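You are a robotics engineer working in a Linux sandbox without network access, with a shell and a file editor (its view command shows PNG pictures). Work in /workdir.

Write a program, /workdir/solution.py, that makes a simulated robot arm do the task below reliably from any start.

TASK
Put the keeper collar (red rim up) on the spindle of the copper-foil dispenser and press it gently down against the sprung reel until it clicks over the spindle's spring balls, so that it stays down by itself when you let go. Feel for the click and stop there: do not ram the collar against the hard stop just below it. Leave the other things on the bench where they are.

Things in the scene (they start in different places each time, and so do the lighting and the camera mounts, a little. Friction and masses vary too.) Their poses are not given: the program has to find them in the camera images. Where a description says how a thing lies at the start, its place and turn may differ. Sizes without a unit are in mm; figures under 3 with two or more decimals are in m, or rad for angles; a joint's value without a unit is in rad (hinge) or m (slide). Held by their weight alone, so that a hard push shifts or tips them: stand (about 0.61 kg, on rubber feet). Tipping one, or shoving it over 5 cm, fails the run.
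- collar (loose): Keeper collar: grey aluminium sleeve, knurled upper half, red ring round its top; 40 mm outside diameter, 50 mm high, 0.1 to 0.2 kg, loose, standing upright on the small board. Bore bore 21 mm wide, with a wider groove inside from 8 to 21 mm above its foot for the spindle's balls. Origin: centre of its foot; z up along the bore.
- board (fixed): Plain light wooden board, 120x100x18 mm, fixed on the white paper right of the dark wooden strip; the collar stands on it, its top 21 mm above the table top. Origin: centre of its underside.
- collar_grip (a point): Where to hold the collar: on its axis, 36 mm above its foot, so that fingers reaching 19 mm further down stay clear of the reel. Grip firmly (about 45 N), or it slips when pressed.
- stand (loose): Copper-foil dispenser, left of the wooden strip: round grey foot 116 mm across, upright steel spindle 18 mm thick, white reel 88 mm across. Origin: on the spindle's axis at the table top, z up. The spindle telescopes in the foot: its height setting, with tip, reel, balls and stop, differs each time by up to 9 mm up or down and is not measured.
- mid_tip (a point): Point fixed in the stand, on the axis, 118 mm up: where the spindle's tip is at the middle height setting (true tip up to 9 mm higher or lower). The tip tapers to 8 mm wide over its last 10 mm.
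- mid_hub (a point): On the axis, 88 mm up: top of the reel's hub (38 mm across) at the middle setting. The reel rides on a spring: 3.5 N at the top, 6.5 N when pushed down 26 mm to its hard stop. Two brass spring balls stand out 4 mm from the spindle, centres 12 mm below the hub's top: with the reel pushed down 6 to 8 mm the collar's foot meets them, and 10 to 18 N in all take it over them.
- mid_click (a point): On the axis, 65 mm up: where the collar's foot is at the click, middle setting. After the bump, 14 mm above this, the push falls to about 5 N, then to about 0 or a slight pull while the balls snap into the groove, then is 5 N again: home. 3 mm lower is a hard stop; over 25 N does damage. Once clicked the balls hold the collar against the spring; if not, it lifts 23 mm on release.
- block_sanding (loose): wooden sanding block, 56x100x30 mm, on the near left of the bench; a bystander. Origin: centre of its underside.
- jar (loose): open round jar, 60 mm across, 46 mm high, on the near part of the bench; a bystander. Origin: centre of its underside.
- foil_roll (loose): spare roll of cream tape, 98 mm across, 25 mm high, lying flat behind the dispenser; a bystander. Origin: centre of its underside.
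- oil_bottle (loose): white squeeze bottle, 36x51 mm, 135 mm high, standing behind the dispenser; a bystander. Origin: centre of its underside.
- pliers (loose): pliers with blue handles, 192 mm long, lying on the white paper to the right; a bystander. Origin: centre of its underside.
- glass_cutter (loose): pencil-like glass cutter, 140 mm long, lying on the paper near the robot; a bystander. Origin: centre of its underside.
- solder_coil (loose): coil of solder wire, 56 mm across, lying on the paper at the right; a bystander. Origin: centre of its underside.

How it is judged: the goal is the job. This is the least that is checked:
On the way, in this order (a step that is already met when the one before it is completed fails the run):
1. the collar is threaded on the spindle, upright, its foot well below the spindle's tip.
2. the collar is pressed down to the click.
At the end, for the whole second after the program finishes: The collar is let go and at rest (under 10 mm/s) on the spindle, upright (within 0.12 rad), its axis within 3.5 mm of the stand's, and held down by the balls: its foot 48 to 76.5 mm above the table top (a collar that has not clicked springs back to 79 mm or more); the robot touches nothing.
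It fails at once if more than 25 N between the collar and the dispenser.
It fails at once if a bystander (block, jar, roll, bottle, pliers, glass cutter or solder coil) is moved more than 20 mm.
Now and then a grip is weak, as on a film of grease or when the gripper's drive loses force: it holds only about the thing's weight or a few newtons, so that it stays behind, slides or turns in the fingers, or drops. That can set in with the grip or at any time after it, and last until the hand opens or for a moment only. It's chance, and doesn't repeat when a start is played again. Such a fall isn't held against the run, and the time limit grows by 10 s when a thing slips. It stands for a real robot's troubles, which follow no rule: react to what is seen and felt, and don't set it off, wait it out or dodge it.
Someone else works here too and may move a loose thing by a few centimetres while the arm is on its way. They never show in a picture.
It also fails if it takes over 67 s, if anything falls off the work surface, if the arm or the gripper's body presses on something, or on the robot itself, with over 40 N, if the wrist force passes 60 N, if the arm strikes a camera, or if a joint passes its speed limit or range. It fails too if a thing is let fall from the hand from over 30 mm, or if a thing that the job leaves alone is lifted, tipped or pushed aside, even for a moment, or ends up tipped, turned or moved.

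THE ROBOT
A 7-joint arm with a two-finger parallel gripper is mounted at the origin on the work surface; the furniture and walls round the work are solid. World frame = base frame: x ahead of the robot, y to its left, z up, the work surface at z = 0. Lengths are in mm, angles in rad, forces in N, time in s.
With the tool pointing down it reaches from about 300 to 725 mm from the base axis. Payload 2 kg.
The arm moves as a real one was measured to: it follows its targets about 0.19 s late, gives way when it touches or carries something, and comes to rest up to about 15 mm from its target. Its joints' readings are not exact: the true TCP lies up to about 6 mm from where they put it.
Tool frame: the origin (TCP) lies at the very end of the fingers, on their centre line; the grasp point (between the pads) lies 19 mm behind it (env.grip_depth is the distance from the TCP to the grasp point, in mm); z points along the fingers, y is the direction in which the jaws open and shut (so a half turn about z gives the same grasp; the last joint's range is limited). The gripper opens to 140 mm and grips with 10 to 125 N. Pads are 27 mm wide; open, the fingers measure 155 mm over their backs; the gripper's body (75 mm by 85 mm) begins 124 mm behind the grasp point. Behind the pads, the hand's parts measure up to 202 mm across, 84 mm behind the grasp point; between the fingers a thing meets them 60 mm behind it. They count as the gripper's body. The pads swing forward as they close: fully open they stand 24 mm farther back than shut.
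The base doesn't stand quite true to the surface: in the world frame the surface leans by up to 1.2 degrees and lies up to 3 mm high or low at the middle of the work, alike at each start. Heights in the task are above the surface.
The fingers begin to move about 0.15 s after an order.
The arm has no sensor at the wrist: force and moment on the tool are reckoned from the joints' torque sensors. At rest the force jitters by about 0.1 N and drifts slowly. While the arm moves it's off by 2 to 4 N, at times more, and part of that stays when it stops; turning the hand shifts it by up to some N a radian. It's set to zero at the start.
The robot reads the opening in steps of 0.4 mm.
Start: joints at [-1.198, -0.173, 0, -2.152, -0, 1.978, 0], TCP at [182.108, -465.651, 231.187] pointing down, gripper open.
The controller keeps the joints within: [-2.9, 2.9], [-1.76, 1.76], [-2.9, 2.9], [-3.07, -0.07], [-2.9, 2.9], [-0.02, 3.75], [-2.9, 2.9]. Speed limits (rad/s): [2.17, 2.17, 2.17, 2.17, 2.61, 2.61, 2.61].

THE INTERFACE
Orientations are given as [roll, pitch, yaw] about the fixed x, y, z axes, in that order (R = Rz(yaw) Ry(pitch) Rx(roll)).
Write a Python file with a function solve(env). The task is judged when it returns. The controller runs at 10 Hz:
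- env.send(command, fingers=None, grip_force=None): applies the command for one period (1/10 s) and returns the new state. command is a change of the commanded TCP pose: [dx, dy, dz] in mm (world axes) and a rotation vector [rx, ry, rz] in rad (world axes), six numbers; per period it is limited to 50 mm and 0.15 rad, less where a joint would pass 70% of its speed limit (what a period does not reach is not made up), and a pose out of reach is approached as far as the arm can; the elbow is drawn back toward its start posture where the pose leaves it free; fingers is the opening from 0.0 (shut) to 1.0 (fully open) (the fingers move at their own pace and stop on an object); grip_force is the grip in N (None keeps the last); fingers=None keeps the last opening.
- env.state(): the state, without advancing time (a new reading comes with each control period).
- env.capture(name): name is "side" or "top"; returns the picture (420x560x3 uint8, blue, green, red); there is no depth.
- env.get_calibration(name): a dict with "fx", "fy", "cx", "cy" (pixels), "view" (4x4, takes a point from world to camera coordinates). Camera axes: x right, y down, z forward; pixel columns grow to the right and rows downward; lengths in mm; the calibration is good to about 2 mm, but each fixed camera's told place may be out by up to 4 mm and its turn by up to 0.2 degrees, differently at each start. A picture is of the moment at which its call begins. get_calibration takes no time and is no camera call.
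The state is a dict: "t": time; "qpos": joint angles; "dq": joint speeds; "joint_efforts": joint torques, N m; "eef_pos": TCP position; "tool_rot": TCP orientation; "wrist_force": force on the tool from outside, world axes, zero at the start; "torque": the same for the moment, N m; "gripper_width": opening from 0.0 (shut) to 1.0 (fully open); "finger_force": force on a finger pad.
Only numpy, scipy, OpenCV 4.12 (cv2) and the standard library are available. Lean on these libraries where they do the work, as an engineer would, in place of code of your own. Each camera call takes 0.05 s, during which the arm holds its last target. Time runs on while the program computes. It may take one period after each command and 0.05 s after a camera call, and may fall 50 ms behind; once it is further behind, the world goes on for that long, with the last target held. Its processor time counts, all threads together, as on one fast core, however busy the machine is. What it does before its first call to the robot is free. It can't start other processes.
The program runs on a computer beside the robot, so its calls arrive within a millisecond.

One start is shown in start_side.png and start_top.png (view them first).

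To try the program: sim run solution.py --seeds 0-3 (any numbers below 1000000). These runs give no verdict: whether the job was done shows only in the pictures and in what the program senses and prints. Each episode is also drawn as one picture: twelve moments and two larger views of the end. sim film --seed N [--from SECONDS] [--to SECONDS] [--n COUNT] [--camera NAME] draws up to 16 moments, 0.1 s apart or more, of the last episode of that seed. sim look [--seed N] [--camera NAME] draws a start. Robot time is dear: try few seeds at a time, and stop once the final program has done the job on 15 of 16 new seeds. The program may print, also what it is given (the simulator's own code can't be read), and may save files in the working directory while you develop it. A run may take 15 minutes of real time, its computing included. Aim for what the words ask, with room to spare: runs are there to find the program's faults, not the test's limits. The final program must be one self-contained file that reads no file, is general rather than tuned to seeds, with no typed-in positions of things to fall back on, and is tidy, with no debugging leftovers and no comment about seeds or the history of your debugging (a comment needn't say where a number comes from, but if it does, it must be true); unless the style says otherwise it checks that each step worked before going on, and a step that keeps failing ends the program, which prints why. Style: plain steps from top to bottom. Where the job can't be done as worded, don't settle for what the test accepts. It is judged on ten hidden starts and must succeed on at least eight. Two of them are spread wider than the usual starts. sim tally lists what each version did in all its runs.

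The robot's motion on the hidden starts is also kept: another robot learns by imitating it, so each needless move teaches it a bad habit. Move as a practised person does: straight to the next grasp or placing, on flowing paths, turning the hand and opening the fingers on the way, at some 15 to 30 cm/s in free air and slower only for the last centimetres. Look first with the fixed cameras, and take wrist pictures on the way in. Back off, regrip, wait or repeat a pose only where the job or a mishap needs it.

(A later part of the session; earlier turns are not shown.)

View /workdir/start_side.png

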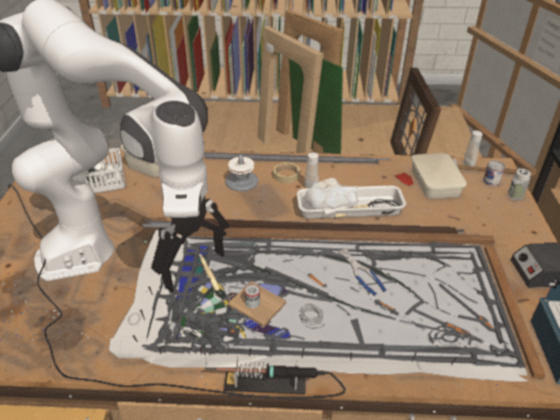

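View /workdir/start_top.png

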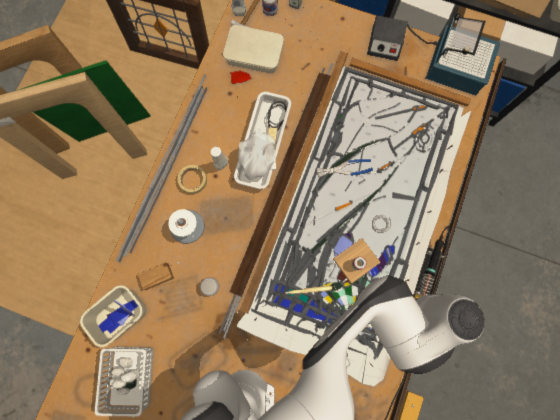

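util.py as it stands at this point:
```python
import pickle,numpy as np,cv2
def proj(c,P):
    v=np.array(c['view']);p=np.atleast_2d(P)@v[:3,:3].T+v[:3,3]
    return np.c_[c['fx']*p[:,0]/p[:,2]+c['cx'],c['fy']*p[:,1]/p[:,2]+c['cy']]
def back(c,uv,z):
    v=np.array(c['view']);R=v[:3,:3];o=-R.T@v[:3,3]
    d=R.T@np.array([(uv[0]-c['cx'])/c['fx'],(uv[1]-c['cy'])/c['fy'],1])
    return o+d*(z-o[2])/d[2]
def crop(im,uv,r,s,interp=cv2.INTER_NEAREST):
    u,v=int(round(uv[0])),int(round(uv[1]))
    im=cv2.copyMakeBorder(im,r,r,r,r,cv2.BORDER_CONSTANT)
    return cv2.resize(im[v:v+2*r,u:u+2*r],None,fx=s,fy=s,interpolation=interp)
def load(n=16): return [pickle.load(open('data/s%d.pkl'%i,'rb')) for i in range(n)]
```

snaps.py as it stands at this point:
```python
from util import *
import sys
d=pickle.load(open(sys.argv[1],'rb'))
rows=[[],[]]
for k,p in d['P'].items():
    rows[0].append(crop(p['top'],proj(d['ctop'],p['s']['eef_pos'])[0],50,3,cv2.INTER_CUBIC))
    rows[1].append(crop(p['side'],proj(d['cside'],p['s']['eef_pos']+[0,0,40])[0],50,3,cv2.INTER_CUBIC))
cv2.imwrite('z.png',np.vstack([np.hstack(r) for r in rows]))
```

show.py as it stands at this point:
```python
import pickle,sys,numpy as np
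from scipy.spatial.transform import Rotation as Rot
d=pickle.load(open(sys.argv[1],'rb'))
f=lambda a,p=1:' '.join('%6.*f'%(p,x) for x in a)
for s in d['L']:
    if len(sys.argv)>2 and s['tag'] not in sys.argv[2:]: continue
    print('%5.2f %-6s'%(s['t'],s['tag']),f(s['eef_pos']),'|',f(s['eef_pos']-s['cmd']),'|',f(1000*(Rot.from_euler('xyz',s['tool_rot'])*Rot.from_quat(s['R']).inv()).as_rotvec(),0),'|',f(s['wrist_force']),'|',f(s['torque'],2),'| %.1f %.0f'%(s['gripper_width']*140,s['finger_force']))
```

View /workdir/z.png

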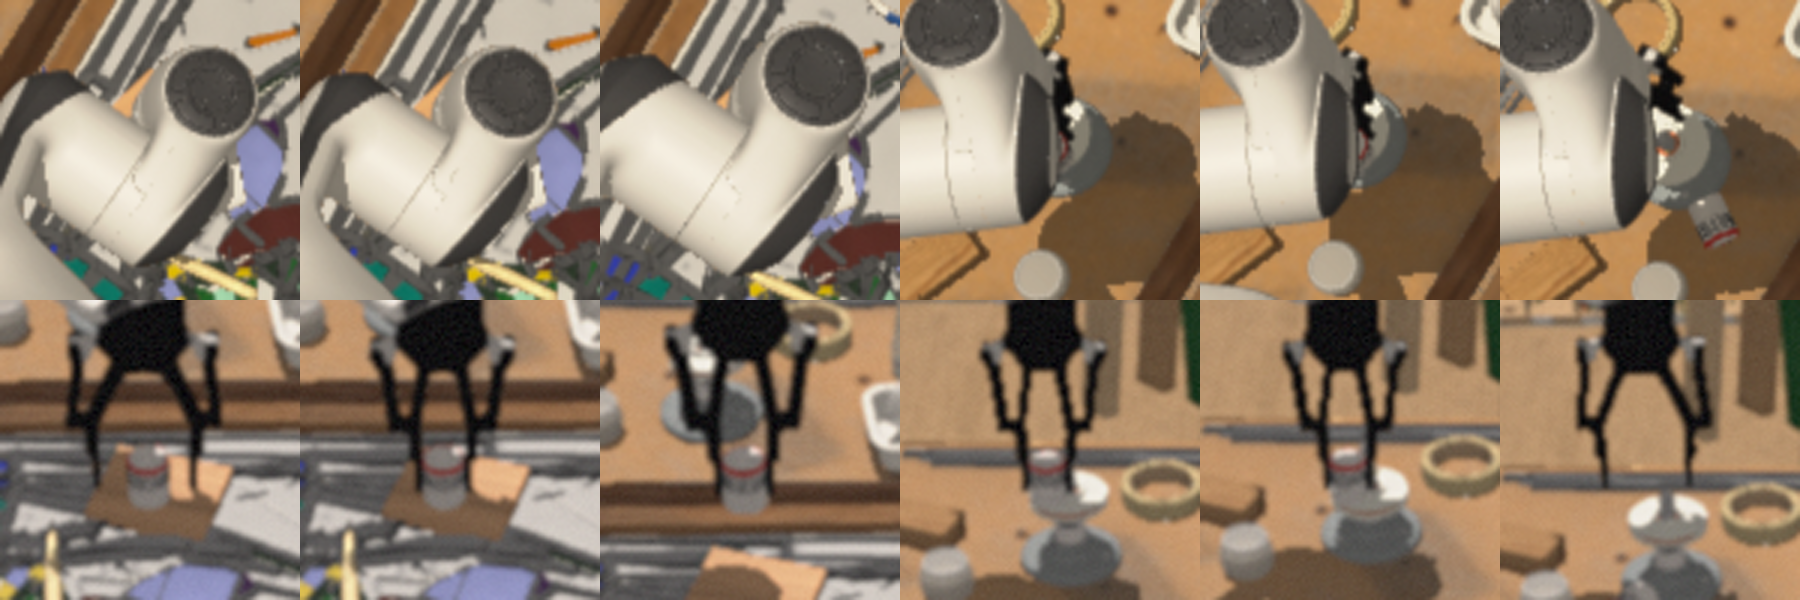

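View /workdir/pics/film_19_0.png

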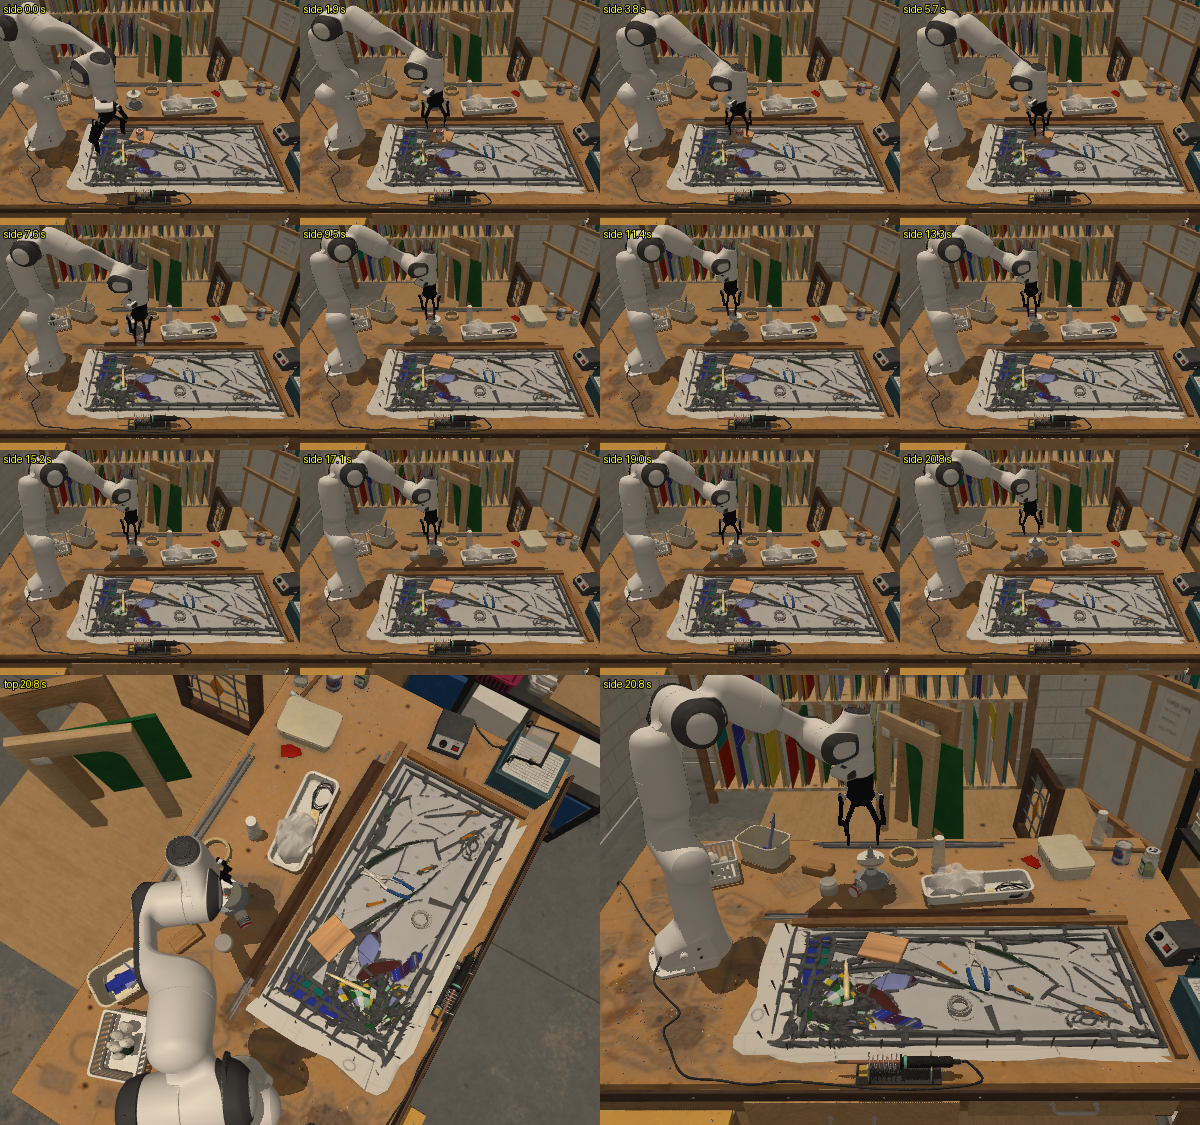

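```bash
cd /workdir; cat > harness.py <<'E'


# ---- development harness (not part of the solution)
_solve = solve
class _Rec:
    def __init__(s, env):
        s.env=env; s.L=[]; s.P=[]; s.grip_depth=env.grip_depth; s.cmd=None
    def tag(s):
        import sys
        f=sys._getframe(2); n=[]
        while f and f.f_code.co_name!='solve': n.append(f.f_code.co_name); f=f.f_back
        return '/'.join(n[::-1][:2])
    def state(s): return s.env.state()
    def get_calibration(s,n): return s.env.get_calibration(n)
    def capture(s,n):
        st=s.env.state(); im=s.env.capture(n); s.P.append(dict(name=n,im=im,s=st,tag=s.tag())); return im
    def send(s,c,fingers=None,grip_force=None):
        if s.cmd is None: s.cmd=np.array(s.env.state()['eef_pos'])
        s.cmd=s.cmd+np.array(c[:3])
        st=s.env.send(c,fingers,grip_force); s.L.append(dict(st,cmd=s.cmd,tag=s.tag())); return st
def solve(env):
    import pickle,time,traceback
    np.set_printoptions(precision=1,suppress=True,linewidth=200)
    r=_Rec(env)
    try: _solve(r)
    except Exception: print(traceback.format_exc())
    finally:
        fn='data/g_%d.pkl'%(abs(env.get_calibration('top')['view'][0][3])*1e6)
        pickle.dump(dict(L=r.L,P=r.P,ctop=env.get_calibration('top'),cside=env.get_calibration('side')),open(fn,'wb')); print(fn)
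E
cat > go.sh <<'E'
#!/bin/bash
# go.sh program seeds
cat $1 harness.py > dev.py; sim run dev.py --seeds $2 > log.txt
python3 - <<'P'
import re,os
t=open('log.txt').read()
for blk in re.split(r'(?m)^(?=seed \d+:)',t):
    m=re.match(r'seed (\d+):.*?(data/g_\S+)',blk,re.S)
    if m: os.rename(m[2],'data/r%s.pkl'%m[1])
print(re.sub(r'\s+data/g_\S+|\(forces smoothed[^)]*\)|\n  printed:','',t))
P
E
chmod +x go.sh
cat > show.py <<'E'
import pickle,sys,numpy as np
from scipy.spatial.transform import Rotation as Rot
d=pickle.load(open('data/r%s.pkl'%sys.argv[1],'rb'))
f=lambda a,p=1:' '.join('%.*f'%(p,x) for x in a)
t0,t1=(float(sys.argv[2]),float(sys.argv[3])) if len(sys.argv)>2 else (0,99)
R0=next((Rot.from_euler('xyz',s['tool_rot']) for s in d['L'] if s['finger_force']>1),Rot.identity())
for s in d['L']:
    if t0<=s['t']<=t1:
        print('%.2f %s'%(s['t'],s['tag'][:12]),f(s['eef_pos']),'|',f(s['eef_pos']-s['cmd']),'|',f(1000*(Rot.from_euler('xyz',s['tool_rot'])*R0.inv()).as_rotvec(),0),'|',f(s['wrist_force']),'| %.1f %.0f'%(s['gripper_width']*140,s['finger_force']))
E
cp vis.py p2.py; cat >> p2.py <<'E'

from scipy.spatial.transform import Rotation
DT=0.1
def limit(v,m):
    n=np.linalg.norm(v)
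    return v if n<=m else v*m/n
class Arm:
    def __init__(self, env):
        self.env=env; self.state=env.state()
        self.goal=self.pos.copy(); self.sent=self.pos.copy(); self.vel=np.zeros(3); self.trim=np.zeros(3)
        self.goal_rot=self.sent_rot=self.rot; self.trim_rot=np.zeros(3)
        self.past=[(self.goal,self.goal_rot)]*4
    @property
    def pos(self): return np.array(self.state['eef_pos'])
    @property
    def rot(self): return Rotation.from_euler('xyz',self.state['tool_rot'])
    @property
    def force(self): return np.array(self.state['wrist_force'])
    def step(self,fingers=None,gain=0.25):
        p=self.goal+self.trim; R=Rotation.from_rotvec(self.trim_rot)*self.goal_rot
        self.state=self.env.send(np.r_[p-self.sent,(R*self.sent_rot.inv()).as_rotvec()],fingers,45)
        self.sent,self.sent_rot=p,R
        self.past=self.past[1:]+[(self.goal,self.goal_rot)]
        due=np.mean([p for p,_ in self.past[:3]],0)
        self.trim=limit(self.trim+gain*(due-self.pos),20)
        self.trim_rot=limit(self.trim_rot+gain*(self.past[1][1]*self.rot.inv()).as_rotvec(),0.05)
    def move(self,target,speed=260,blend=0.0,rot=None,fingers=None):
        acc=500
        d0=np.linalg.norm(target-self.goal); R0=self.goal_rot
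        turn=np.zeros(3) if rot is None else (rot*R0.inv()).as_rotvec()
        while (d:=np.linalg.norm(target-self.goal))>max(blend,0.2):
            want=limit((target-self.goal)/DT,min(speed,np.sqrt(1.2*acc*d+400)-20))
            self.vel=self.vel+limit(want-self.vel,acc*DT)
            self.goal=self.goal+self.vel*DT
            u=np.clip((d0-np.linalg.norm(target-self.goal))/(d0-blend),0,1)
            self.goal_rot=Rotation.from_rotvec(turn*np.sin(u*np.pi/2))*R0
            self.step(fingers)
        if not blend: self.vel=np.zeros(3)
    def settle(self,tol=1.5,n=10):
        for i in range(n):
            if np.linalg.norm(self.pos-self.goal)<tol: break
            self.step()

def solve(env):
    T,S=Camera(env,'top'),Camera(env,'side');it,iS=T.capture(),S.capture()
    c,sc=find(T,it,COLLAR_LOOK,np.array([450,-300,71.]),400)
    c2,sc2=find(S,iS,COLLAR_LOOK,c,40)
    r,sr=find(T,it,REEL_LOOK,np.array([500,0,82.]),400)
    r2,sr2=find(S,iS,REEL_LOOK,r,30)
    if sr2>0.8: r=tri([T,S],[r,r2])[0]
    c=tri([T,S],[c,c2])[0]
    print(c,r,sr2)
    arm=Arm(env)
    v=S.origin-(c+r)/2
    R=Rotation.from_euler('xyz',[np.pi,-0.25,np.arctan2(v[1],v[0])])
    off=R.apply([0,0,19])-14*UP
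    print(R.apply([0,0,1]))
    g=c+off
    arm.move(g+75*UP,blend=25,rot=R,fingers=0.65); S.capture()
    arm.move(g,120);arm.settle();S.capture()
    for i in range(6): arm.step(0.0,0)
    S.capture()
    h=r+off+(34+50+18)*UP
    arm.move(np.r_[g[:2],h[2]],blend=70)
    arm.move(h,blend=330);T.capture();S.capture()
    arm.move(h,blend=220);T.capture();S.capture()
    arm.move(h,blend=100);T.capture();S.capture()
    arm.move(h);arm.settle();T.capture();S.capture()
    F=[]
    for i in range(110):
        arm.goal=arm.goal-1.5*UP; arm.step(gain=0.25 if i<10 else 0)
        F.append(arm.force[2])
        if i==12: f0=np.mean(F[7:]);T.capture();S.capture()
        depth=h[2]-arm.pos[2]
        if i>12 and F[-1]-f0>(9 if depth<40 or depth>68 else 20): break
    T.capture();S.capture()
    print('depth',depth,arm.pos-h)
    arm.goal=arm.pos-4*UP
    for i in range(3): arm.step(gain=0)
    if depth>40:
        for i in range(4): arm.step(0.5,gain=0)
        arm.move(arm.goal+70*UP);arm.settle(5)
    T.capture();S.capture()
E
./go.sh p2.py 0-2
cat > snaps.py <<'E'
from util import *
import sys
rows=[]
for k in sys.argv[1:]:
    d=pickle.load(open('data/r%s.pkl'%k,'rb'))
    for n in('top','side'):
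        r=[]
        for p in d['P'][2:]:
            if p['name']==n:
                im=crop(p['im'],proj(d['c'+n],p['s']['eef_pos']-[0,0,20])[0],40,3,cv2.INTER_CUBIC)
                cv2.putText(im,'%s %.1f'%(k,p['s']['t']),(2,14),0,0.5,(0,255,0));r.append(im)
        r=r[-8:]
        rows.append(np.hstack(r+[np.zeros((240,240,3),np.uint8)]*(8-len(r))))
cv2.imwrite('z.png',np.vstack(rows))
E
python3 snaps.py 0 1 2
```

View /workdir/z.png

```text
seed 0: ran (17.77 s, 0.22 s of it while the program computed)
  peaks : {'wrist_N': 18.02, 'joint_speed': 0.67}
    [ 413.8 -275.1   71.7] [535.6  33.8  88.1] 0.9151120185852051
    [-0.1 -0.2 -1. ]
    depth 68.80497141865125 [  3.9  -1.8 -68.8]
seed 1: ran (18.45 s, 0.2 s of it while the program computed)
  peaks : {'wrist_N': 18.96, 'joint_speed': 0.7}
    [ 379.  -306.4   67.6] [580.  118.7  71.4] 0.898013710975647
    [-0.1 -0.2 -1. ]
    depth 68.51526352432407 [  2.3  -2.1 -68.5]
seed 2: ran (14.53 s, 0.18 s of it while the program computed)
  peaks : {'wrist_N': 8.17, 'joint_speed': 0.7}; upsets: ['stand was moved 19 mm at 7.1 s']
    [ 403.1 -444.    80.6] [642.3  83.   89.4] 0.9017056226730347
    [-0.1 -0.2 -1. ]
    depth 36.72953784929649 [ -5.8  -0.1 -36.7]
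seed 0 drawn, picture: /workdir/pics/film_22_0.png
seed 1 drawn, picture: /workdir/pics/film_22_1.png
seed 2 drawn, picture: /workdir/pics/film_22_2.png
3 run
```

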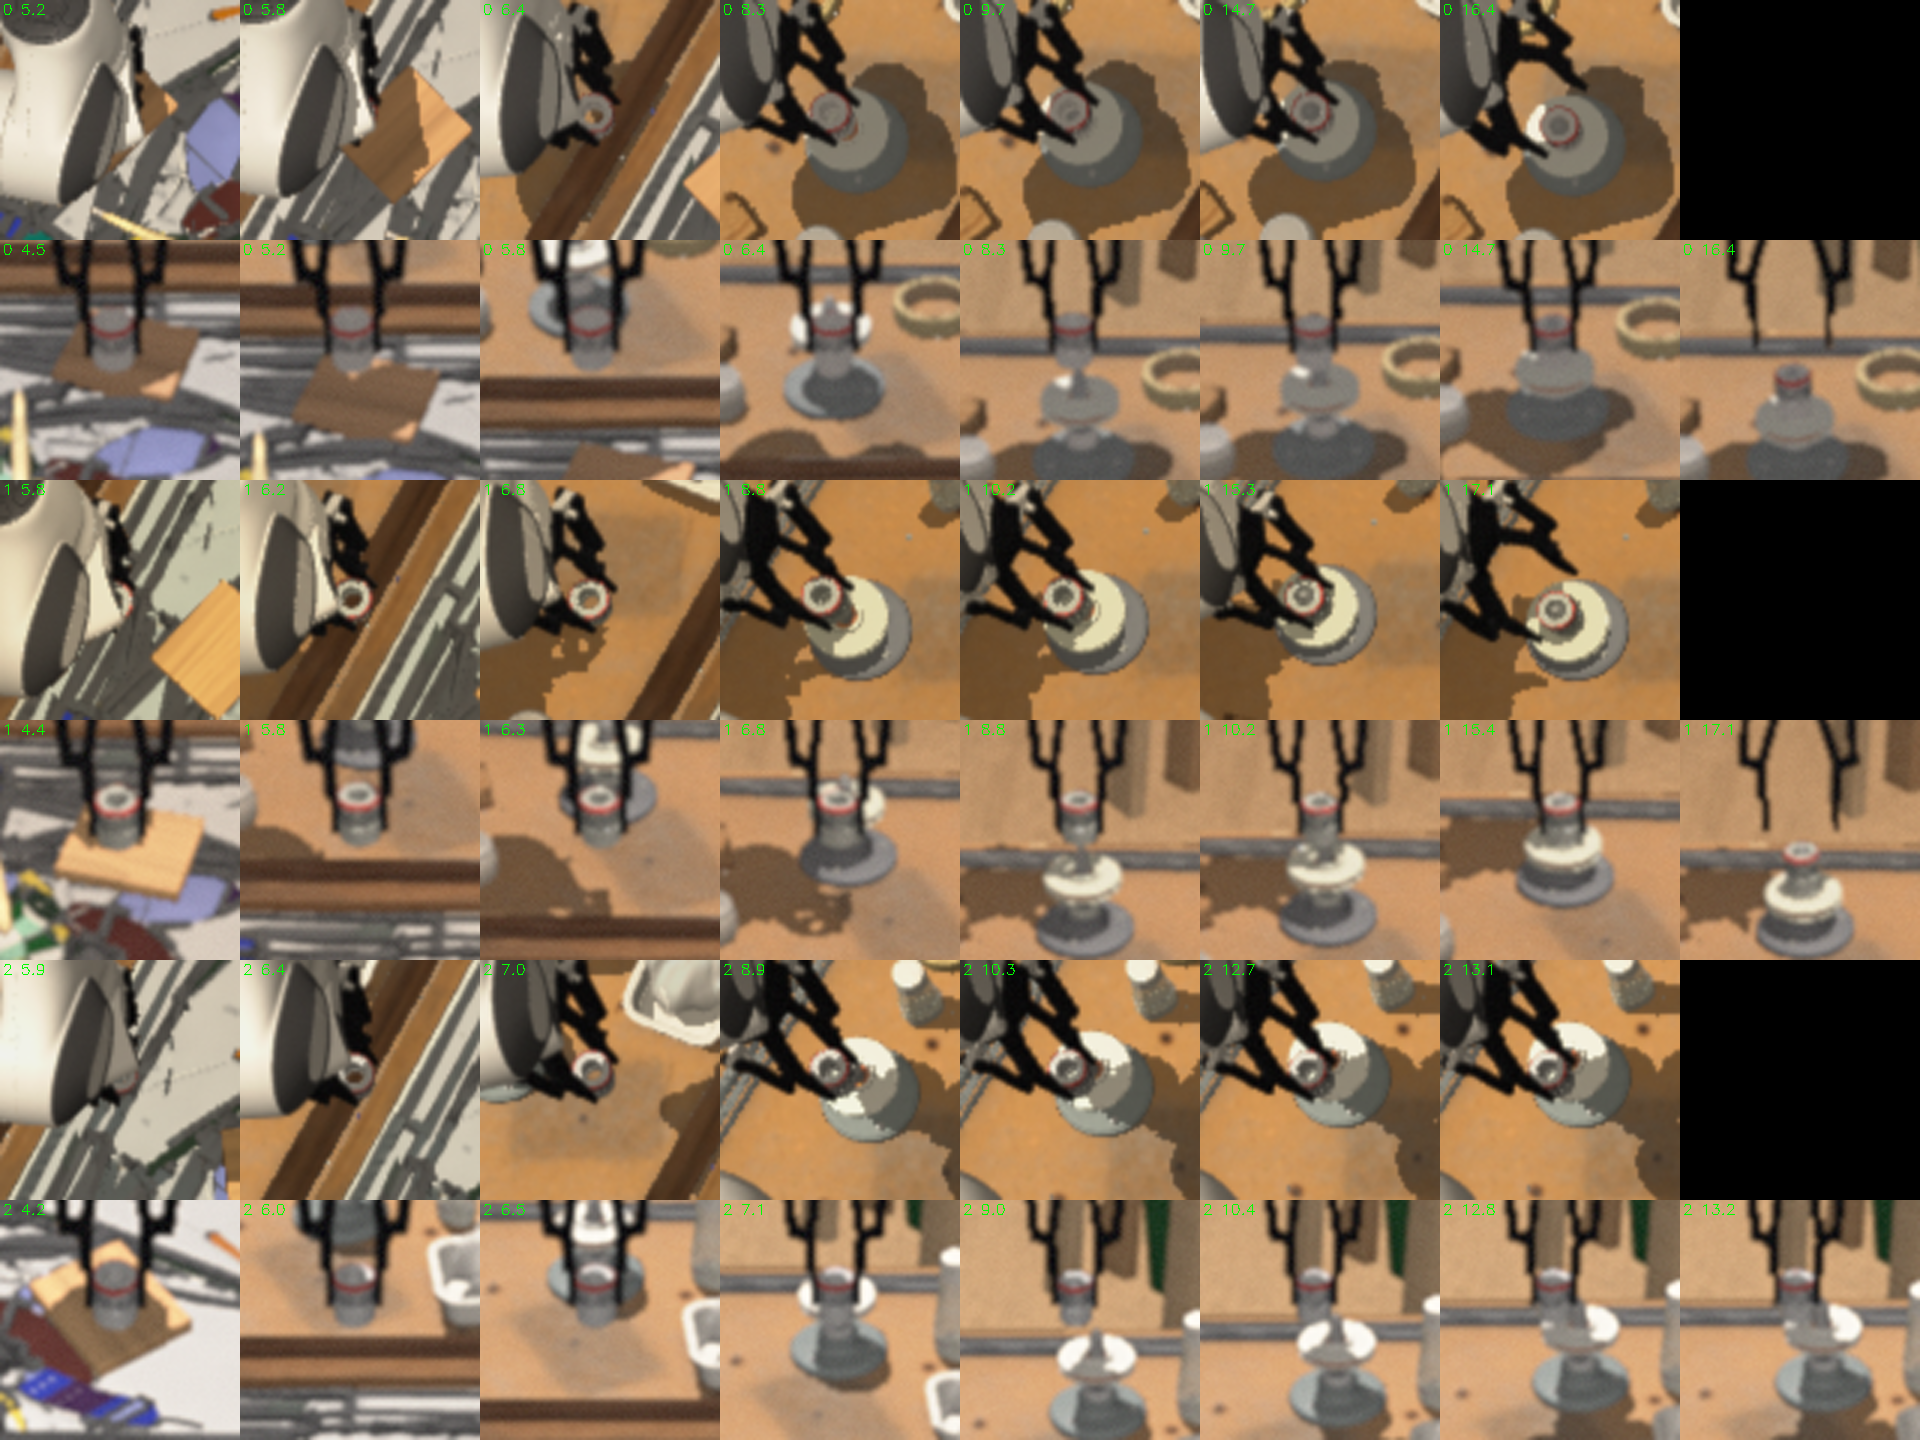

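```bash
cd /workdir; python3 show.py 0; echo; python3 show.py 1 10.5 16.5
```

```text
0.42 move/step 182.1 -465.6 229.7 | -3.6 -2.9 1.8 | 270 -5 818 | -0.2 -0.3 0.0 | 140.2 0
0.52 move/step 182.7 -465.2 229.6 | -10.3 -8.5 5.3 | 270 -5 815 | -0.7 -0.9 -0.6 | 129.9 0
0.62 move/step 186.2 -463.2 227.6 | -17.8 -15.4 8.9 | 270 -7 790 | -1.1 -1.0 -0.4 | 105.0 0
0.72 move/step 195.1 -459.4 222.6 | -23.5 -23.7 11.3 | 262 -10 745 | -1.2 0.1 -1.7 | 91.1 0
0.82 move/step 209.8 -451.5 215.5 | -26.6 -31.3 13.1 | 247 -14 680 | -1.0 -0.4 0.7 | 91.1 0
0.92 move/step 228.4 -439.0 207.3 | -25.6 -35.3 13.6 | 224 -14 597 | 0.2 -2.0 -1.0 | 91.1 0
1.02 move/step 248.7 -422.3 198.4 | -21.9 -34.7 13.3 | 195 -9 505 | 0.9 -1.3 -0.9 | 91.1 0
1.12 move/step 268.3 -403.0 189.6 | -18.1 -30.9 13.0 | 162 -3 414 | 1.2 -0.5 -2.0 | 91.1 0
1.22 move/step 285.3 -383.5 181.0 | -16.6 -25.8 13.0 | 128 4 325 | 3.8 -1.0 -1.9 | 91.1 0
1.32 move/step 299.7 -365.5 172.6 | -18.2 -21.3 13.4 | 94 8 241 | 1.8 0.1 -2.5 | 91.1 0
1.42 move/step 312.6 -349.7 164.4 | -20.9 -17.0 13.6 | 62 11 166 | 2.3 -0.8 -2.5 | 91.1 0
1.52 move/step 324.2 -336.0 157.5 | -24.4 -12.9 14.4 | 32 12 103 | 2.5 -1.4 -1.0 | 91.1 0
1.62 move/step 335.8 -324.5 151.5 | -27.3 -9.7 15.5 | 9 11 56 | 4.3 -2.6 -1.2 | 91.1 0
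1.72 move/step 346.8 -314.8 144.3 | -30.2 -7.1 15.0 | -7 8 24 | 3.4 -1.7 -2.8 | 91.1 0
1.82 move/step 357.4 -306.5 136.8 | -32.4 -5.0 13.3 | -14 6 4 | 3.7 -2.6 -2.4 | 91.1 0
1.97 move/step 373.9 -297.4 127.6 | -26.4 -0.1 12.8 | -12 1 -10 | 4.0 -0.9 -2.3 | 91.1 0
2.07 move/step 382.9 -294.4 122.4 | -23.4 1.1 18.4 | -8 -1 -14 | 2.3 -3.2 -3.1 | 91.1 0
2.17 move/step 391.0 -292.4 115.5 | -19.7 1.7 23.8 | -5 -2 -14 | 3.5 -1.8 -2.0 | 91.1 0
2.27 move/step 397.4 -290.5 105.7 | -17.0 1.5 26.4 | -0 -3 -12 | 1.5 -2.6 -0.8 | 91.1 0
2.37 move/step 402.0 -288.9 93.8 | -15.4 0.8 26.9 | 5 -2 -10 | 2.8 -3.7 -3.2 | 91.1 0
2.47 move/step 405.4 -287.1 80.8 | -14.3 0.3 25.6 | 11 -1 -8 | 3.4 -2.4 -1.6 | 91.1 0
2.57 move/step 408.2 -285.0 67.8 | -12.9 0.6 21.3 | 16 1 -6 | 4.4 -2.5 -1.5 | 91.1 0
2.67 move/step 410.3 -282.6 56.0 | -11.4 1.7 14.9 | 19 2 -4 | 3.0 -2.0 -2.4 | 91.1 0
2.77 move/step 412.0 -280.4 46.5 | -10.0 3.3 8.0 | 22 3 -3 | 3.2 -2.1 -2.7 | 91.1 0
2.87 move/step 413.2 -278.9 40.2 | -8.5 4.7 1.5 | 24 4 -2 | 2.5 -3.5 -2.1 | 91.1 0
2.97 settle/step 413.9 -278.2 37.2 | -7.3 5.6 -2.4 | 23 4 -2 | 4.1 -2.0 -1.5 | 91.1 0
3.07 settle/step 414.6 -278.3 36.9 | -6.0 5.8 -3.6 | 21 3 -1 | 5.2 -2.0 -2.3 | 91.1 0
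3.17 settle/step 415.2 -278.6 37.0 | -4.7 5.7 -4.1 | 19 2 -1 | 4.6 -2.6 -2.7 | 91.1 0
3.27 settle/step 415.5 -279.0 36.9 | -3.5 5.5 -4.8 | 17 2 -1 | 4.3 -2.6 -1.5 | 91.1 0
3.37 settle/step 415.6 -279.5 36.8 | -2.5 5.1 -5.5 | 16 2 -1 | 3.5 -3.2 -1.8 | 91.1 0
3.47 settle/step 415.6 -280.1 36.7 | -1.5 4.5 -6.2 | 15 2 -1 | 2.5 -2.0 -1.4 | 91.1 0
3.57 settle/step 415.4 -280.6 36.7 | -0.7 3.8 -6.9 | 14 2 -1 | 2.3 -1.9 -1.7 | 91.1 0
3.67 settle/step 415.3 -281.2 37.1 | 0.2 2.9 -7.2 | 12 2 -2 | 2.6 -2.2 -2.3 | 91.1 0
3.77 settle/step 415.5 -281.8 37.8 | 1.2 1.9 -7.0 | 10 2 -2 | 2.6 -2.3 -2.8 | 91.1 0
3.87 settle/step 415.7 -282.4 38.8 | 2.4 0.6 -6.4 | 8 1 -1 | 2.4 -2.9 -2.5 | 91.1 0
4.02 step 415.6 -282.8 40.0 | 3.3 -0.5 -5.3 | 5 0 -1 | 2.0 -1.5 -2.0 | 91.1 0
4.12 step 414.9 -282.7 40.3 | 2.6 -0.5 -5.0 | 3 1 -0 | 2.9 -2.1 -2.3 | 81.3 0
4.22 step 414.1 -282.7 40.5 | 1.7 -0.4 -4.8 | 2 2 -0 | 3.5 -1.3 -2.2 | 56.0 0
4.32 step 414.5 -283.1 41.7 | 2.2 -0.9 -3.6 | 0 0 0 | 3.3 -2.2 -3.8 | 39.2 45
4.42 step 414.0 -283.1 42.0 | 1.7 -0.8 -3.3 | -1 1 0 | 2.6 -2.0 -5.2 | 39.2 45
4.52 step 412.7 -282.7 41.0 | 0.4 -0.4 -4.3 | -1 3 0 | 2.5 -2.4 0.4 | 39.2 45
4.67 move/step 412.5 -282.9 41.0 | 0.2 -0.6 -9.2 | -2 3 0 | 2.7 -2.8 -2.7 | 40.6 11
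4.77 move/step 412.7 -283.1 41.5 | 0.5 -1.8 -18.4 | -3 3 1 | 2.6 -2.8 -3.8 | 40.6 10
4.87 move/step 414.1 -284.2 44.7 | 2.2 -3.8 -30.0 | -6 -3 -1 | 1.9 -3.7 -4.7 | 38.4 49
4.97 move/step 415.7 -284.2 51.8 | 4.4 -5.0 -43.2 | -7 -11 -7 | 2.3 -2.9 -5.2 | 38.4 49
5.07 move/step 415.0 -283.2 64.4 | 3.1 -9.2 -49.2 | -4 -12 -11 | 3.3 -3.3 -4.7 | 38.4 49
5.17 move/step 414.7 -281.7 82.7 | 0.5 -16.6 -47.3 | -3 -11 -13 | 1.8 -4.8 -2.4 | 38.4 49
5.37 move/step 418.3 -272.3 119.4 | 0.0 -19.9 -24.0 | -7 -15 -9 | 2.8 -2.4 -0.8 | 38.4 49
5.47 move/step 418.7 -265.4 129.2 | -4.6 -28.1 -19.9 | -6 -13 -7 | 2.1 -2.8 -2.7 | 38.4 49
5.57 move/step 420.7 -254.7 136.3 | -9.7 -36.3 -16.4 | -1 -9 -2 | 2.2 -4.1 -3.2 | 38.4 49
5.67 move/step 425.6 -239.3 141.6 | -13.9 -43.6 -12.7 | 7 -3 11 | 4.7 -4.2 -2.3 | 38.4 49
5.77 move/step 433.1 -219.7 145.2 | -16.4 -48.3 -9.8 | 13 -1 20 | 1.9 -3.0 -3.3 | 38.4 49
5.97 move/step 448.1 -177.5 150.2 | -11.5 -30.3 -6.0 | 13 -1 29 | 3.3 -1.8 -2.2 | 38.4 49
6.07 move/step 452.3 -163.9 151.7 | -15.8 -35.8 -5.3 | 11 -1 26 | 3.2 -2.3 -3.7 | 38.4 49
6.17 move/step 458.1 -148.4 153.2 | -19.7 -41.9 -4.5 | 10 -2 19 | 3.5 -3.2 -2.8 | 38.4 49
6.27 move/step 466.2 -129.6 154.4 | -22.4 -46.8 -3.8 | 9 -4 13 | 2.1 -3.3 -4.2 | 38.4 49
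6.37 move/step 475.7 -107.6 155.4 | -23.2 -48.4 -3.1 | 9 -5 8 | 3.6 -3.3 -3.1 | 38.4 49
6.57 move/step 493.8 -64.9 155.9 | -14.5 -27.1 -2.8 | 11 -6 5 | 2.6 -1.2 -3.6 | 38.4 49
6.67 move/step 499.0 -52.6 155.5 | -15.4 -28.7 -3.4 | 13 -5 1 | 2.8 -1.7 -3.3 | 38.4 49
6.77 move/step 505.1 -39.9 155.5 | -15.3 -29.7 -3.7 | 15 -3 -4 | 1.9 -3.8 -4.2 | 38.4 49
6.87 move/step 511.3 -26.0 155.7 | -14.4 -28.7 -4.0 | 18 -2 -6 | 1.8 -1.1 -3.2 | 38.4 49
6.97 move/step 517.2 -11.5 155.8 | -13.0 -25.1 -4.2 | 21 -0 -7 | 2.3 -3.2 -3.4 | 38.4 49
7.07 move/step 522.2 2.6 156.0 | -11.2 -19.3 -4.5 | 23 1 -7 | 2.3 -1.9 -3.4 | 38.4 49
7.17 move/step 526.4 15.2 156.1 | -9.3 -12.0 -4.8 | 25 3 -6 | 3.8 -1.7 -2.2 | 38.4 49
7.27 move/step 529.5 24.8 156.1 | -7.2 -4.3 -5.2 | 26 5 -6 | 3.7 -1.2 -3.1 | 38.4 49
7.37 settle/step 531.8 30.6 156.1 | -5.3 1.9 -5.6 | 26 6 -6 | 2.9 -2.5 -3.3 | 38.4 49
7.47 settle/step 533.3 32.7 156.0 | -4.0 4.8 -6.0 | 26 7 -6 | 4.1 -3.7 -4.3 | 38.4 49
7.57 settle/step 534.2 32.4 156.1 | -3.2 5.4 -6.3 | 24 7 -7 | 4.2 -2.5 -3.4 | 38.4 49
7.67 settle/step 534.7 31.4 156.3 | -2.6 5.1 -6.6 | 23 7 -8 | 4.6 -1.8 -4.0 | 38.4 49
7.77 settle/step 534.9 30.4 156.4 | -2.0 4.5 -6.8 | 20 6 -8 | 4.7 -1.5 -4.1 | 38.4 49
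7.87 settle/step 535.1 29.8 156.3 | -1.6 4.2 -7.2 | 17 6 -7 | 4.7 -1.7 -3.5 | 38.4 49
7.97 settle/step 535.1 29.7 156.3 | -1.1 4.1 -7.6 | 15 6 -6 | 4.3 -1.9 -3.7 | 38.4 49
8.07 settle/step 535.1 29.9 156.2 | -0.7 4.3 -8.1 | 12 6 -4 | 4.4 -1.6 -3.3 | 38.4 49
8.17 settle/step 535.1 30.1 156.1 | -0.4 4.5 -8.5 | 11 6 -3 | 4.3 -1.6 -3.3 | 38.4 49
8.27 settle/step 535.1 30.1 156.0 | -0.0 4.7 -9.0 | 9 6 -3 | 3.9 -1.7 -3.0 | 38.4 49
8.47 step 535.0 29.9 155.9 | 0.3 4.6 -8.0 | 7 6 -2 | 3.6 -2.2 -2.6 | 38.4 49
8.57 step 535.0 29.6 155.9 | 0.7 4.4 -7.0 | 7 6 -3 | 3.7 -1.8 -2.5 | 38.4 49
8.67 step 535.1 29.1 155.8 | 1.1 3.9 -5.9 | 6 6 -3 | 3.0 -2.3 -3.0 | 38.4 49
8.77 step 535.1 28.7 155.8 | 1.5 3.3 -4.5 | 4 6 -4 | 3.6 -2.2 -3.2 | 38.4 49
8.87 step 535.1 28.3 155.8 | 1.9 2.7 -2.8 | 3 6 -4 | 3.4 -1.9 -2.9 | 38.4 49
8.97 step 534.6 27.9 155.3 | 1.8 2.0 -1.1 | 2 7 -4 | 2.8 -2.9 -2.6 | 38.4 49
9.07 step 533.6 27.6 154.1 | 1.0 1.2 0.1 | 1 9 -4 | 1.9 -3.9 -2.8 | 38.4 49
9.17 step 533.1 27.5 152.2 | 0.5 0.6 0.7 | 1 9 -3 | 2.8 -2.6 -2.7 | 38.4 49
9.27 step 532.9 27.5 149.8 | 0.2 0.1 0.7 | 1 8 -2 | 2.6 -2.4 -1.1 | 38.4 49
9.37 step 532.9 27.5 147.3 | 0.1 -0.4 0.3 | 2 6 -1 | 4.3 -1.8 -3.1 | 38.4 49
9.47 step 533.0 27.5 145.0 | -0.0 -1.0 -0.1 | 2 3 0 | 3.2 -3.2 -3.5 | 38.4 49
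9.57 step 533.1 27.4 143.0 | 0.1 -1.0 -0.6 | 3 1 1 | 2.9 -3.1 -3.3 | 38.4 49
9.67 step 533.0 27.3 141.4 | -0.0 -1.1 -0.7 | 3 0 2 | 2.2 -4.3 -2.5 | 38.4 49
9.87 step 533.4 27.3 139.7 | 0.4 -1.2 -0.9 | 3 -3 3 | 3.3 -3.9 -2.3 | 38.4 49
9.97 step 533.6 27.3 139.3 | 0.6 -1.2 0.1 | 3 -4 3 | 3.0 -4.7 -1.4 | 38.4 49
10.07 step 533.8 27.2 138.6 | 0.8 -1.2 0.9 | 3 -5 4 | 3.1 -3.8 -1.6 | 38.4 49
10.17 step 534.2 27.3 137.7 | 1.2 -1.2 1.6 | 3 -7 4 | 4.1 -2.6 -1.4 | 38.4 49
10.27 step 534.5 27.3 136.9 | 1.5 -1.1 2.3 | 4 -8 5 | 4.2 -3.6 -1.9 | 38.4 49
10.37 step 534.8 27.4 136.1 | 1.8 -1.1 3.0 | 4 -10 6 | 3.8 -3.3 -0.9 | 38.4 49
10.47 step 535.2 27.4 135.3 | 2.2 -1.0 3.6 | 4 -12 6 | 4.7 -1.9 -1.6 | 38.4 49
10.57 step 535.4 27.5 134.5 | 2.4 -1.0 4.4 | 4 -13 7 | 4.4 -2.2 -2.0 | 38.4 49
10.67 step 535.5 27.5 133.2 | 2.5 -0.9 4.6 | 5 -15 7 | 5.3 -2.6 -1.5 | 38.4 49
10.77 step 535.5 27.5 131.7 | 2.5 -0.9 4.6 | 5 -16 8 | 4.1 -2.0 -1.5 | 38.4 49
10.87 step 535.6 27.5 130.1 | 2.6 -0.9 4.5 | 5 -16 9 | 3.9 -1.8 -0.9 | 38.4 49
10.97 step 535.6 27.5 128.6 | 2.6 -0.9 4.5 | 5 -16 9 | 4.8 -1.6 -2.6 | 38.4 49
11.07 step 535.6 27.5 127.0 | 2.6 -0.9 4.4 | 5 -16 10 | 4.4 -2.0 -2.9 | 38.4 49
11.17 step 535.6 27.5 125.5 | 2.6 -0.9 4.4 | 6 -16 10 | 3.6 -2.6 -3.7 | 38.4 49
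11.27 step 535.7 27.5 124.0 | 2.7 -0.9 4.4 | 6 -16 10 | 2.8 -2.6 -3.4 | 38.4 49
11.37 step 535.7 27.5 122.5 | 2.7 -0.9 4.4 | 6 -16 11 | 2.7 -2.5 -3.2 | 38.4 49
11.47 step 535.7 27.5 121.0 | 2.7 -0.9 4.4 | 6 -16 11 | 3.4 -2.3 -3.8 | 38.4 49
11.57 step 535.7 27.5 119.6 | 2.7 -0.9 4.4 | 6 -16 11 | 4.2 -1.6 -3.4 | 38.4 49
11.67 step 535.7 27.5 118.1 | 2.7 -0.9 4.5 | 6 -16 11 | 4.1 -2.0 -2.7 | 38.4 49
11.77 step 535.7 27.5 116.6 | 2.7 -0.9 4.5 | 6 -16 11 | 4.7 -2.4 -2.6 | 38.4 49
11.87 step 535.7 27.6 115.1 | 2.7 -0.9 4.5 | 6 -16 11 | 4.7 -1.7 -1.0 | 38.4 49
11.97 step 535.8 27.6 115.0 | 2.8 -0.8 5.8 | 6 -16 11 | 5.3 -2.0 -0.1 | 38.4 49
12.07 step 535.8 27.6 115.0 | 2.8 -0.9 7.4 | 5 -16 11 | 5.3 -2.3 -0.3 | 38.4 49
12.17 step 535.8 27.6 114.9 | 2.7 -0.8 8.8 | 5 -16 11 | 5.0 -2.1 0.1 | 38.4 49
12.27 step 535.7 27.6 114.5 | 2.7 -0.8 9.9 | 5 -17 11 | 4.1 -1.8 0.2 | 38.4 49
12.37 step 535.7 27.6 113.7 | 2.7 -0.8 10.6 | 5 -17 11 | 4.0 -1.2 1.8 | 38.4 49
12.47 step 535.7 27.6 112.7 | 2.7 -0.8 11.0 | 5 -18 11 | 4.2 -1.4 1.3 | 38.4 49
12.57 step 535.7 27.6 111.5 | 2.7 -0.8 11.3 | 5 -18 11 | 4.9 -1.2 1.6 | 38.4 49
12.67 step 535.8 27.6 110.2 | 2.8 -0.8 11.6 | 5 -18 11 | 4.7 -1.5 1.3 | 38.4 49
12.77 step 535.8 27.7 108.9 | 2.8 -0.8 11.7 | 5 -18 11 | 5.0 -0.6 2.0 | 38.4 49
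12.87 step 535.9 27.7 107.7 | 2.9 -0.8 12.1 | 5 -18 11 | 4.8 -1.6 3.9 | 38.4 49
12.97 step 535.9 27.7 107.6 | 2.9 -0.8 13.5 | 5 -19 11 | 4.6 -2.0 4.4 | 38.4 49
13.07 step 536.0 27.7 107.4 | 3.0 -0.8 14.8 | 5 -19 10 | 4.9 -1.7 5.2 | 38.4 49
13.17 step 536.2 27.6 107.2 | 3.1 -0.8 16.1 | 5 -20 10 | 4.2 -1.7 5.6 | 38.4 50
13.27 step 536.6 27.6 106.7 | 3.6 -0.9 17.1 | 5 -22 10 | 3.9 -2.8 5.2 | 38.4 50
13.37 step 536.8 27.5 106.3 | 3.8 -0.9 18.2 | 5 -22 10 | 2.8 -2.8 7.0 | 38.4 50
13.47 step 536.9 27.6 106.3 | 3.9 -0.9 19.6 | 5 -23 10 | 2.2 -2.5 7.8 | 38.4 50
13.57 step 536.9 27.6 106.2 | 3.9 -0.9 21.1 | 5 -23 10 | 1.9 -2.6 8.7 | 38.4 50
13.67 step 537.0 27.6 106.1 | 3.9 -0.9 22.5 | 5 -23 10 | 2.1 -2.8 9.3 | 38.4 50
13.77 step 537.0 27.6 106.0 | 4.0 -0.9 23.9 | 5 -23 10 | 2.1 -2.8 10.3 | 38.4 50
13.87 step 537.0 27.6 105.9 | 4.0 -0.9 25.3 | 4 -24 10 | 1.8 -2.6 11.5 | 38.4 50
13.97 step 537.0 27.6 105.8 | 4.0 -0.9 26.7 | 4 -24 10 | 1.2 -2.4 12.5 | 38.4 50
14.07 step 537.0 27.6 105.8 | 4.0 -0.8 28.2 | 4 -24 10 | 1.1 -2.2 13.1 | 38.4 50
14.17 step 537.0 27.6 105.5 | 4.0 -0.8 29.4 | 4 -25 10 | 1.4 -2.1 13.3 | 38.4 50
14.27 step 536.9 27.6 104.2 | 3.9 -0.8 29.6 | 5 -25 10 | 1.4 -2.3 10.6 | 38.4 50
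14.37 step 536.9 27.7 99.8 | 3.9 -0.8 26.7 | 6 -26 11 | 3.7 -2.4 6.1 | 38.4 50
14.47 step 536.9 27.6 92.6 | 3.9 -0.8 21.0 | 8 -25 10 | 5.0 -3.2 0.8 | 38.4 49
14.57 step 537.5 27.9 89.2 | 4.5 -0.5 19.1 | 8 -24 11 | 1.8 -4.0 4.9 | 38.4 49
14.67 step 537.5 27.9 88.9 | 4.5 -0.6 20.3 | 8 -24 11 | 2.7 -2.7 8.9 | 38.4 50
14.87 step 537.5 27.9 88.9 | 0.6 1.2 0.1 | 7 -24 10 | 2.7 -2.6 7.9 | 38.4 50
14.97 step 537.9 27.7 89.3 | 0.9 1.0 0.5 | 7 -25 10 | 1.3 -2.0 2.5 | 38.4 49
15.07 step 538.1 27.5 89.5 | 1.1 0.8 0.7 | 7 -25 10 | 1.0 -2.0 2.6 | 38.4 49
15.17 step 538.2 27.4 89.6 | 1.2 0.7 0.8 | 7 -26 9 | 0.5 -2.2 2.8 | 38.4 49
15.27 step 538.2 27.2 89.6 | 1.2 0.5 0.8 | 7 -25 9 | 1.1 -3.3 -2.2 | 48.3 0
15.37 step 538.0 26.3 89.1 | 1.1 -0.4 0.3 | 7 -25 8 | 2.4 -3.2 -2.7 | 69.5 0
15.47 step 537.9 25.6 88.9 | 1.0 -1.1 0.1 | 6 -24 6 | 2.0 -3.1 -2.9 | 69.9 0
15.57 move/step 537.9 25.3 88.8 | 1.0 -1.4 -5.0 | 6 -24 6 | 2.1 -3.6 -2.7 | 69.9 0
15.67 move/step 537.9 25.3 88.8 | 1.1 -2.1 -14.0 | 6 -24 6 | 2.3 -3.5 -3.2 | 69.9 0
15.77 move/step 538.0 25.1 90.5 | 1.3 -2.9 -26.8 | 5 -22 5 | 2.5 -2.7 -4.0 | 69.9 0
15.87 move/step 538.4 24.4 97.1 | 1.8 -4.3 -34.1 | -0 -17 2 | 2.3 -1.5 -3.1 | 69.9 0
15.97 move/step 539.6 23.9 109.1 | 3.2 -5.6 -34.0 | -4 -14 -4 | 3.8 -2.0 -3.0 | 69.9 0
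16.07 move/step 540.7 24.4 123.5 | 4.8 -6.1 -28.7 | -5 -13 -10 | 3.1 -2.1 -2.3 | 69.9 0
16.17 move/step 541.0 25.4 137.2 | 6.0 -5.9 -21.2 | -3 -12 -13 | 3.9 -2.3 -2.6 | 69.9 0
16.27 move/step 540.6 26.4 147.7 | 6.5 -5.6 -13.4 | 0 -10 -12 | 3.0 -2.5 -0.7 | 69.9 0
16.37 settle/step 539.8 27.1 154.1 | 6.4 -5.2 -6.6 | 4 -8 -11 | 1.3 -3.2 -1.3 | 69.9 0

10.55 step 577.4 113.3 121.5 | 1.9 -4.7 -0.6 | 7 -4 2 | -1.1 1.2 0.3 | 39.2 44
10.65 step 577.7 113.1 120.6 | 2.2 -4.9 0.1 | 7 -5 2 | -0.8 1.0 0.2 | 39.2 44
10.75 step 578.0 112.8 119.8 | 2.5 -5.2 0.7 | 7 -7 2 | -0.5 0.3 0.2 | 39.2 44
10.85 step 578.3 112.6 118.9 | 2.8 -5.4 1.3 | 6 -8 2 | -0.0 1.0 0.7 | 39.2 44
10.95 step 578.5 112.5 118.0 | 3.0 -5.6 1.9 | 6 -9 2 | 0.0 0.9 -0.2 | 39.2 44
11.05 step 578.6 112.4 116.8 | 3.1 -5.6 2.2 | 7 -11 3 | 0.5 1.5 -0.2 | 39.2 44
11.15 step 578.6 112.4 115.5 | 3.1 -5.7 2.5 | 7 -12 3 | 0.3 0.6 -1.0 | 39.2 44
11.25 step 578.6 112.3 114.4 | 3.1 -5.7 2.8 | 7 -13 3 | -0.5 -0.0 -0.6 | 39.2 44
11.35 step 578.6 112.2 113.3 | 3.1 -5.8 3.3 | 7 -14 3 | 0.1 0.2 -0.6 | 39.2 44
11.45 step 578.5 112.1 112.3 | 3.0 -5.9 3.7 | 7 -15 3 | 0.3 -0.2 0.2 | 39.2 44
11.55 step 578.5 112.0 111.3 | 3.0 -6.0 4.2 | 7 -16 4 | 0.6 0.3 0.3 | 39.2 44
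11.65 step 578.5 111.9 110.3 | 3.0 -6.1 4.7 | 8 -16 4 | 0.4 -0.1 -0.2 | 39.2 44
11.75 step 578.5 112.0 109.1 | 3.0 -6.1 5.0 | 8 -17 4 | 0.1 0.6 -1.0 | 39.2 44
11.85 step 578.5 111.9 107.8 | 3.0 -6.1 5.2 | 8 -18 4 | -0.6 -1.0 -0.0 | 39.2 44
11.95 step 578.5 112.0 106.3 | 3.0 -6.1 5.2 | 8 -18 4 | -0.0 -0.6 -0.3 | 39.2 44
12.05 step 578.5 112.0 104.7 | 3.0 -6.1 5.2 | 8 -18 4 | -0.1 -0.9 0.3 | 39.2 44
12.15 step 578.5 111.9 103.2 | 3.0 -6.1 5.1 | 8 -18 4 | 0.1 -0.5 0.2 | 39.2 44
12.25 step 578.6 112.0 101.6 | 3.0 -6.1 5.1 | 8 -18 4 | -0.3 0.3 0.4 | 39.2 44
12.35 step 578.6 112.0 100.1 | 3.1 -6.1 5.0 | 8 -18 4 | -0.5 -0.4 0.8 | 39.2 44
12.45 step 578.6 111.9 98.7 | 3.1 -6.1 5.1 | 8 -18 4 | -1.2 0.6 4.0 | 39.2 45
12.55 step 578.6 112.0 98.5 | 3.1 -6.0 6.4 | 7 -18 4 | -1.3 0.6 5.2 | 39.2 45
12.65 step 578.6 112.0 98.5 | 3.1 -6.0 8.0 | 7 -18 5 | -1.7 1.1 5.2 | 39.2 45
12.75 step 578.6 112.0 98.5 | 3.1 -6.0 9.4 | 7 -18 4 | -2.1 1.0 5.8 | 39.2 45
12.85 step 578.6 112.0 98.2 | 3.1 -6.0 10.6 | 6 -18 5 | -1.4 1.3 5.7 | 39.2 45
12.95 step 578.6 112.0 97.5 | 3.0 -6.0 11.4 | 7 -19 5 | -1.4 1.1 5.5 | 39.2 45
13.05 step 578.6 112.0 96.6 | 3.1 -6.0 12.0 | 7 -20 5 | -1.1 0.6 5.7 | 39.2 45
13.15 step 578.6 112.0 95.4 | 3.1 -6.0 12.3 | 7 -20 5 | -1.3 0.2 5.4 | 39.2 45
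13.25 step 578.7 112.0 94.1 | 3.1 -6.0 12.5 | 7 -20 5 | -0.8 1.4 5.7 | 39.2 45
13.35 step 578.7 112.0 92.8 | 3.2 -6.0 12.7 | 7 -20 5 | -0.4 1.1 5.9 | 39.2 45
13.45 step 578.7 112.0 91.5 | 3.2 -6.0 12.9 | 7 -20 6 | -0.5 1.2 7.0 | 39.2 45
13.55 step 578.8 112.0 91.1 | 3.3 -6.0 14.0 | 7 -20 6 | -0.6 1.7 7.7 | 39.2 45
13.65 step 578.8 112.0 91.0 | 3.3 -6.0 15.4 | 6 -21 6 | -0.7 1.6 8.2 | 39.2 45
13.75 step 578.9 112.0 90.8 | 3.3 -6.0 16.7 | 6 -21 6 | -1.0 2.0 8.6 | 39.2 45
13.85 step 579.1 111.9 90.6 | 3.6 -6.1 18.0 | 6 -22 6 | -0.7 2.2 8.2 | 39.2 45
13.95 step 579.5 111.8 90.1 | 4.0 -6.2 19.0 | 6 -24 6 | -1.5 2.0 8.4 | 39.2 45
14.05 step 579.6 111.8 89.9 | 4.1 -6.2 20.3 | 6 -24 7 | -1.5 2.1 9.6 | 39.2 45
14.15 step 579.6 111.8 89.8 | 4.1 -6.2 21.7 | 6 -24 7 | -1.6 2.1 10.3 | 39.2 45
14.25 step 579.6 111.8 89.7 | 4.1 -6.2 23.1 | 5 -25 7 | -1.7 2.2 11.5 | 39.2 45
14.35 step 579.7 111.9 89.6 | 4.2 -6.2 24.5 | 5 -25 7 | -2.2 2.0 12.1 | 39.2 45
14.45 step 579.7 111.9 89.5 | 4.2 -6.2 25.9 | 5 -25 8 | -2.9 2.1 12.7 | 39.2 45
14.55 step 579.7 111.9 89.4 | 4.2 -6.1 27.3 | 5 -25 8 | -2.9 2.2 13.5 | 39.2 46
14.65 step 579.7 111.9 89.3 | 4.2 -6.1 28.7 | 4 -26 8 | -2.9 2.2 14.6 | 39.2 46
14.75 step 579.7 111.9 89.2 | 4.2 -6.1 30.1 | 4 -26 8 | -2.9 2.2 15.4 | 39.2 46
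14.85 step 579.7 111.9 88.9 | 4.2 -6.1 31.3 | 4 -26 8 | -2.8 2.7 14.8 | 39.2 46
14.95 step 579.6 111.9 87.3 | 4.1 -6.1 31.2 | 5 -27 9 | -2.8 2.0 12.1 | 39.2 45
15.05 step 579.7 111.9 82.2 | 4.1 -6.1 27.6 | 6 -27 9 | -2.4 1.3 8.2 | 39.2 45
15.15 step 579.9 111.9 74.3 | 4.4 -6.1 21.2 | 8 -26 10 | -1.4 -0.4 6.4 | 39.2 45
15.25 step 580.3 112.3 72.7 | 4.8 -5.7 21.1 | 8 -26 10 | -0.2 0.7 5.1 | 39.2 45
15.35 step 580.3 112.4 72.5 | 4.8 -5.7 22.4 | 8 -26 10 | -1.2 1.0 10.2 | 39.2 45
15.55 step 580.3 112.3 72.5 | 2.5 -3.6 -1.0 | 8 -26 10 | -1.4 1.2 10.0 | 39.2 45
15.65 step 580.6 112.3 73.1 | 2.8 -3.7 -0.5 | 9 -26 9 | -2.9 0.8 4.0 | 39.2 45
15.75 step 580.6 112.2 74.2 | 2.7 -3.7 0.6 | 12 -26 8 | -3.8 1.7 3.8 | 39.2 45
15.85 step 580.6 112.2 74.4 | 2.7 -3.8 0.9 | 13 -26 8 | -3.3 1.8 2.6 | 39.2 45
15.95 step 580.5 112.1 74.3 | 2.6 -3.8 0.8 | 14 -25 7 | -3.4 1.1 -0.3 | 49.0 0
16.05 step 580.4 112.1 74.3 | 2.6 -3.8 0.7 | 14 -25 7 | -3.7 1.0 0.3 | 69.5 0
16.15 step 580.4 112.1 74.2 | 2.6 -3.9 0.7 | 14 -25 6 | -3.5 0.6 0.1 | 69.9 0
16.25 move/step 580.4 112.0 74.2 | 2.5 -3.9 -4.3 | 15 -25 6 | -3.8 0.7 0.2 | 69.9 0
16.35 move/step 580.4 112.0 74.2 | 2.6 -4.0 -12.9 | 15 -25 6 | -3.7 0.6 0.1 | 69.9 0
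16.45 move/step 579.8 111.6 75.6 | 2.0 -4.5 -25.5 | 14 -21 6 | -2.6 1.0 -0.4 | 69.9 0
```

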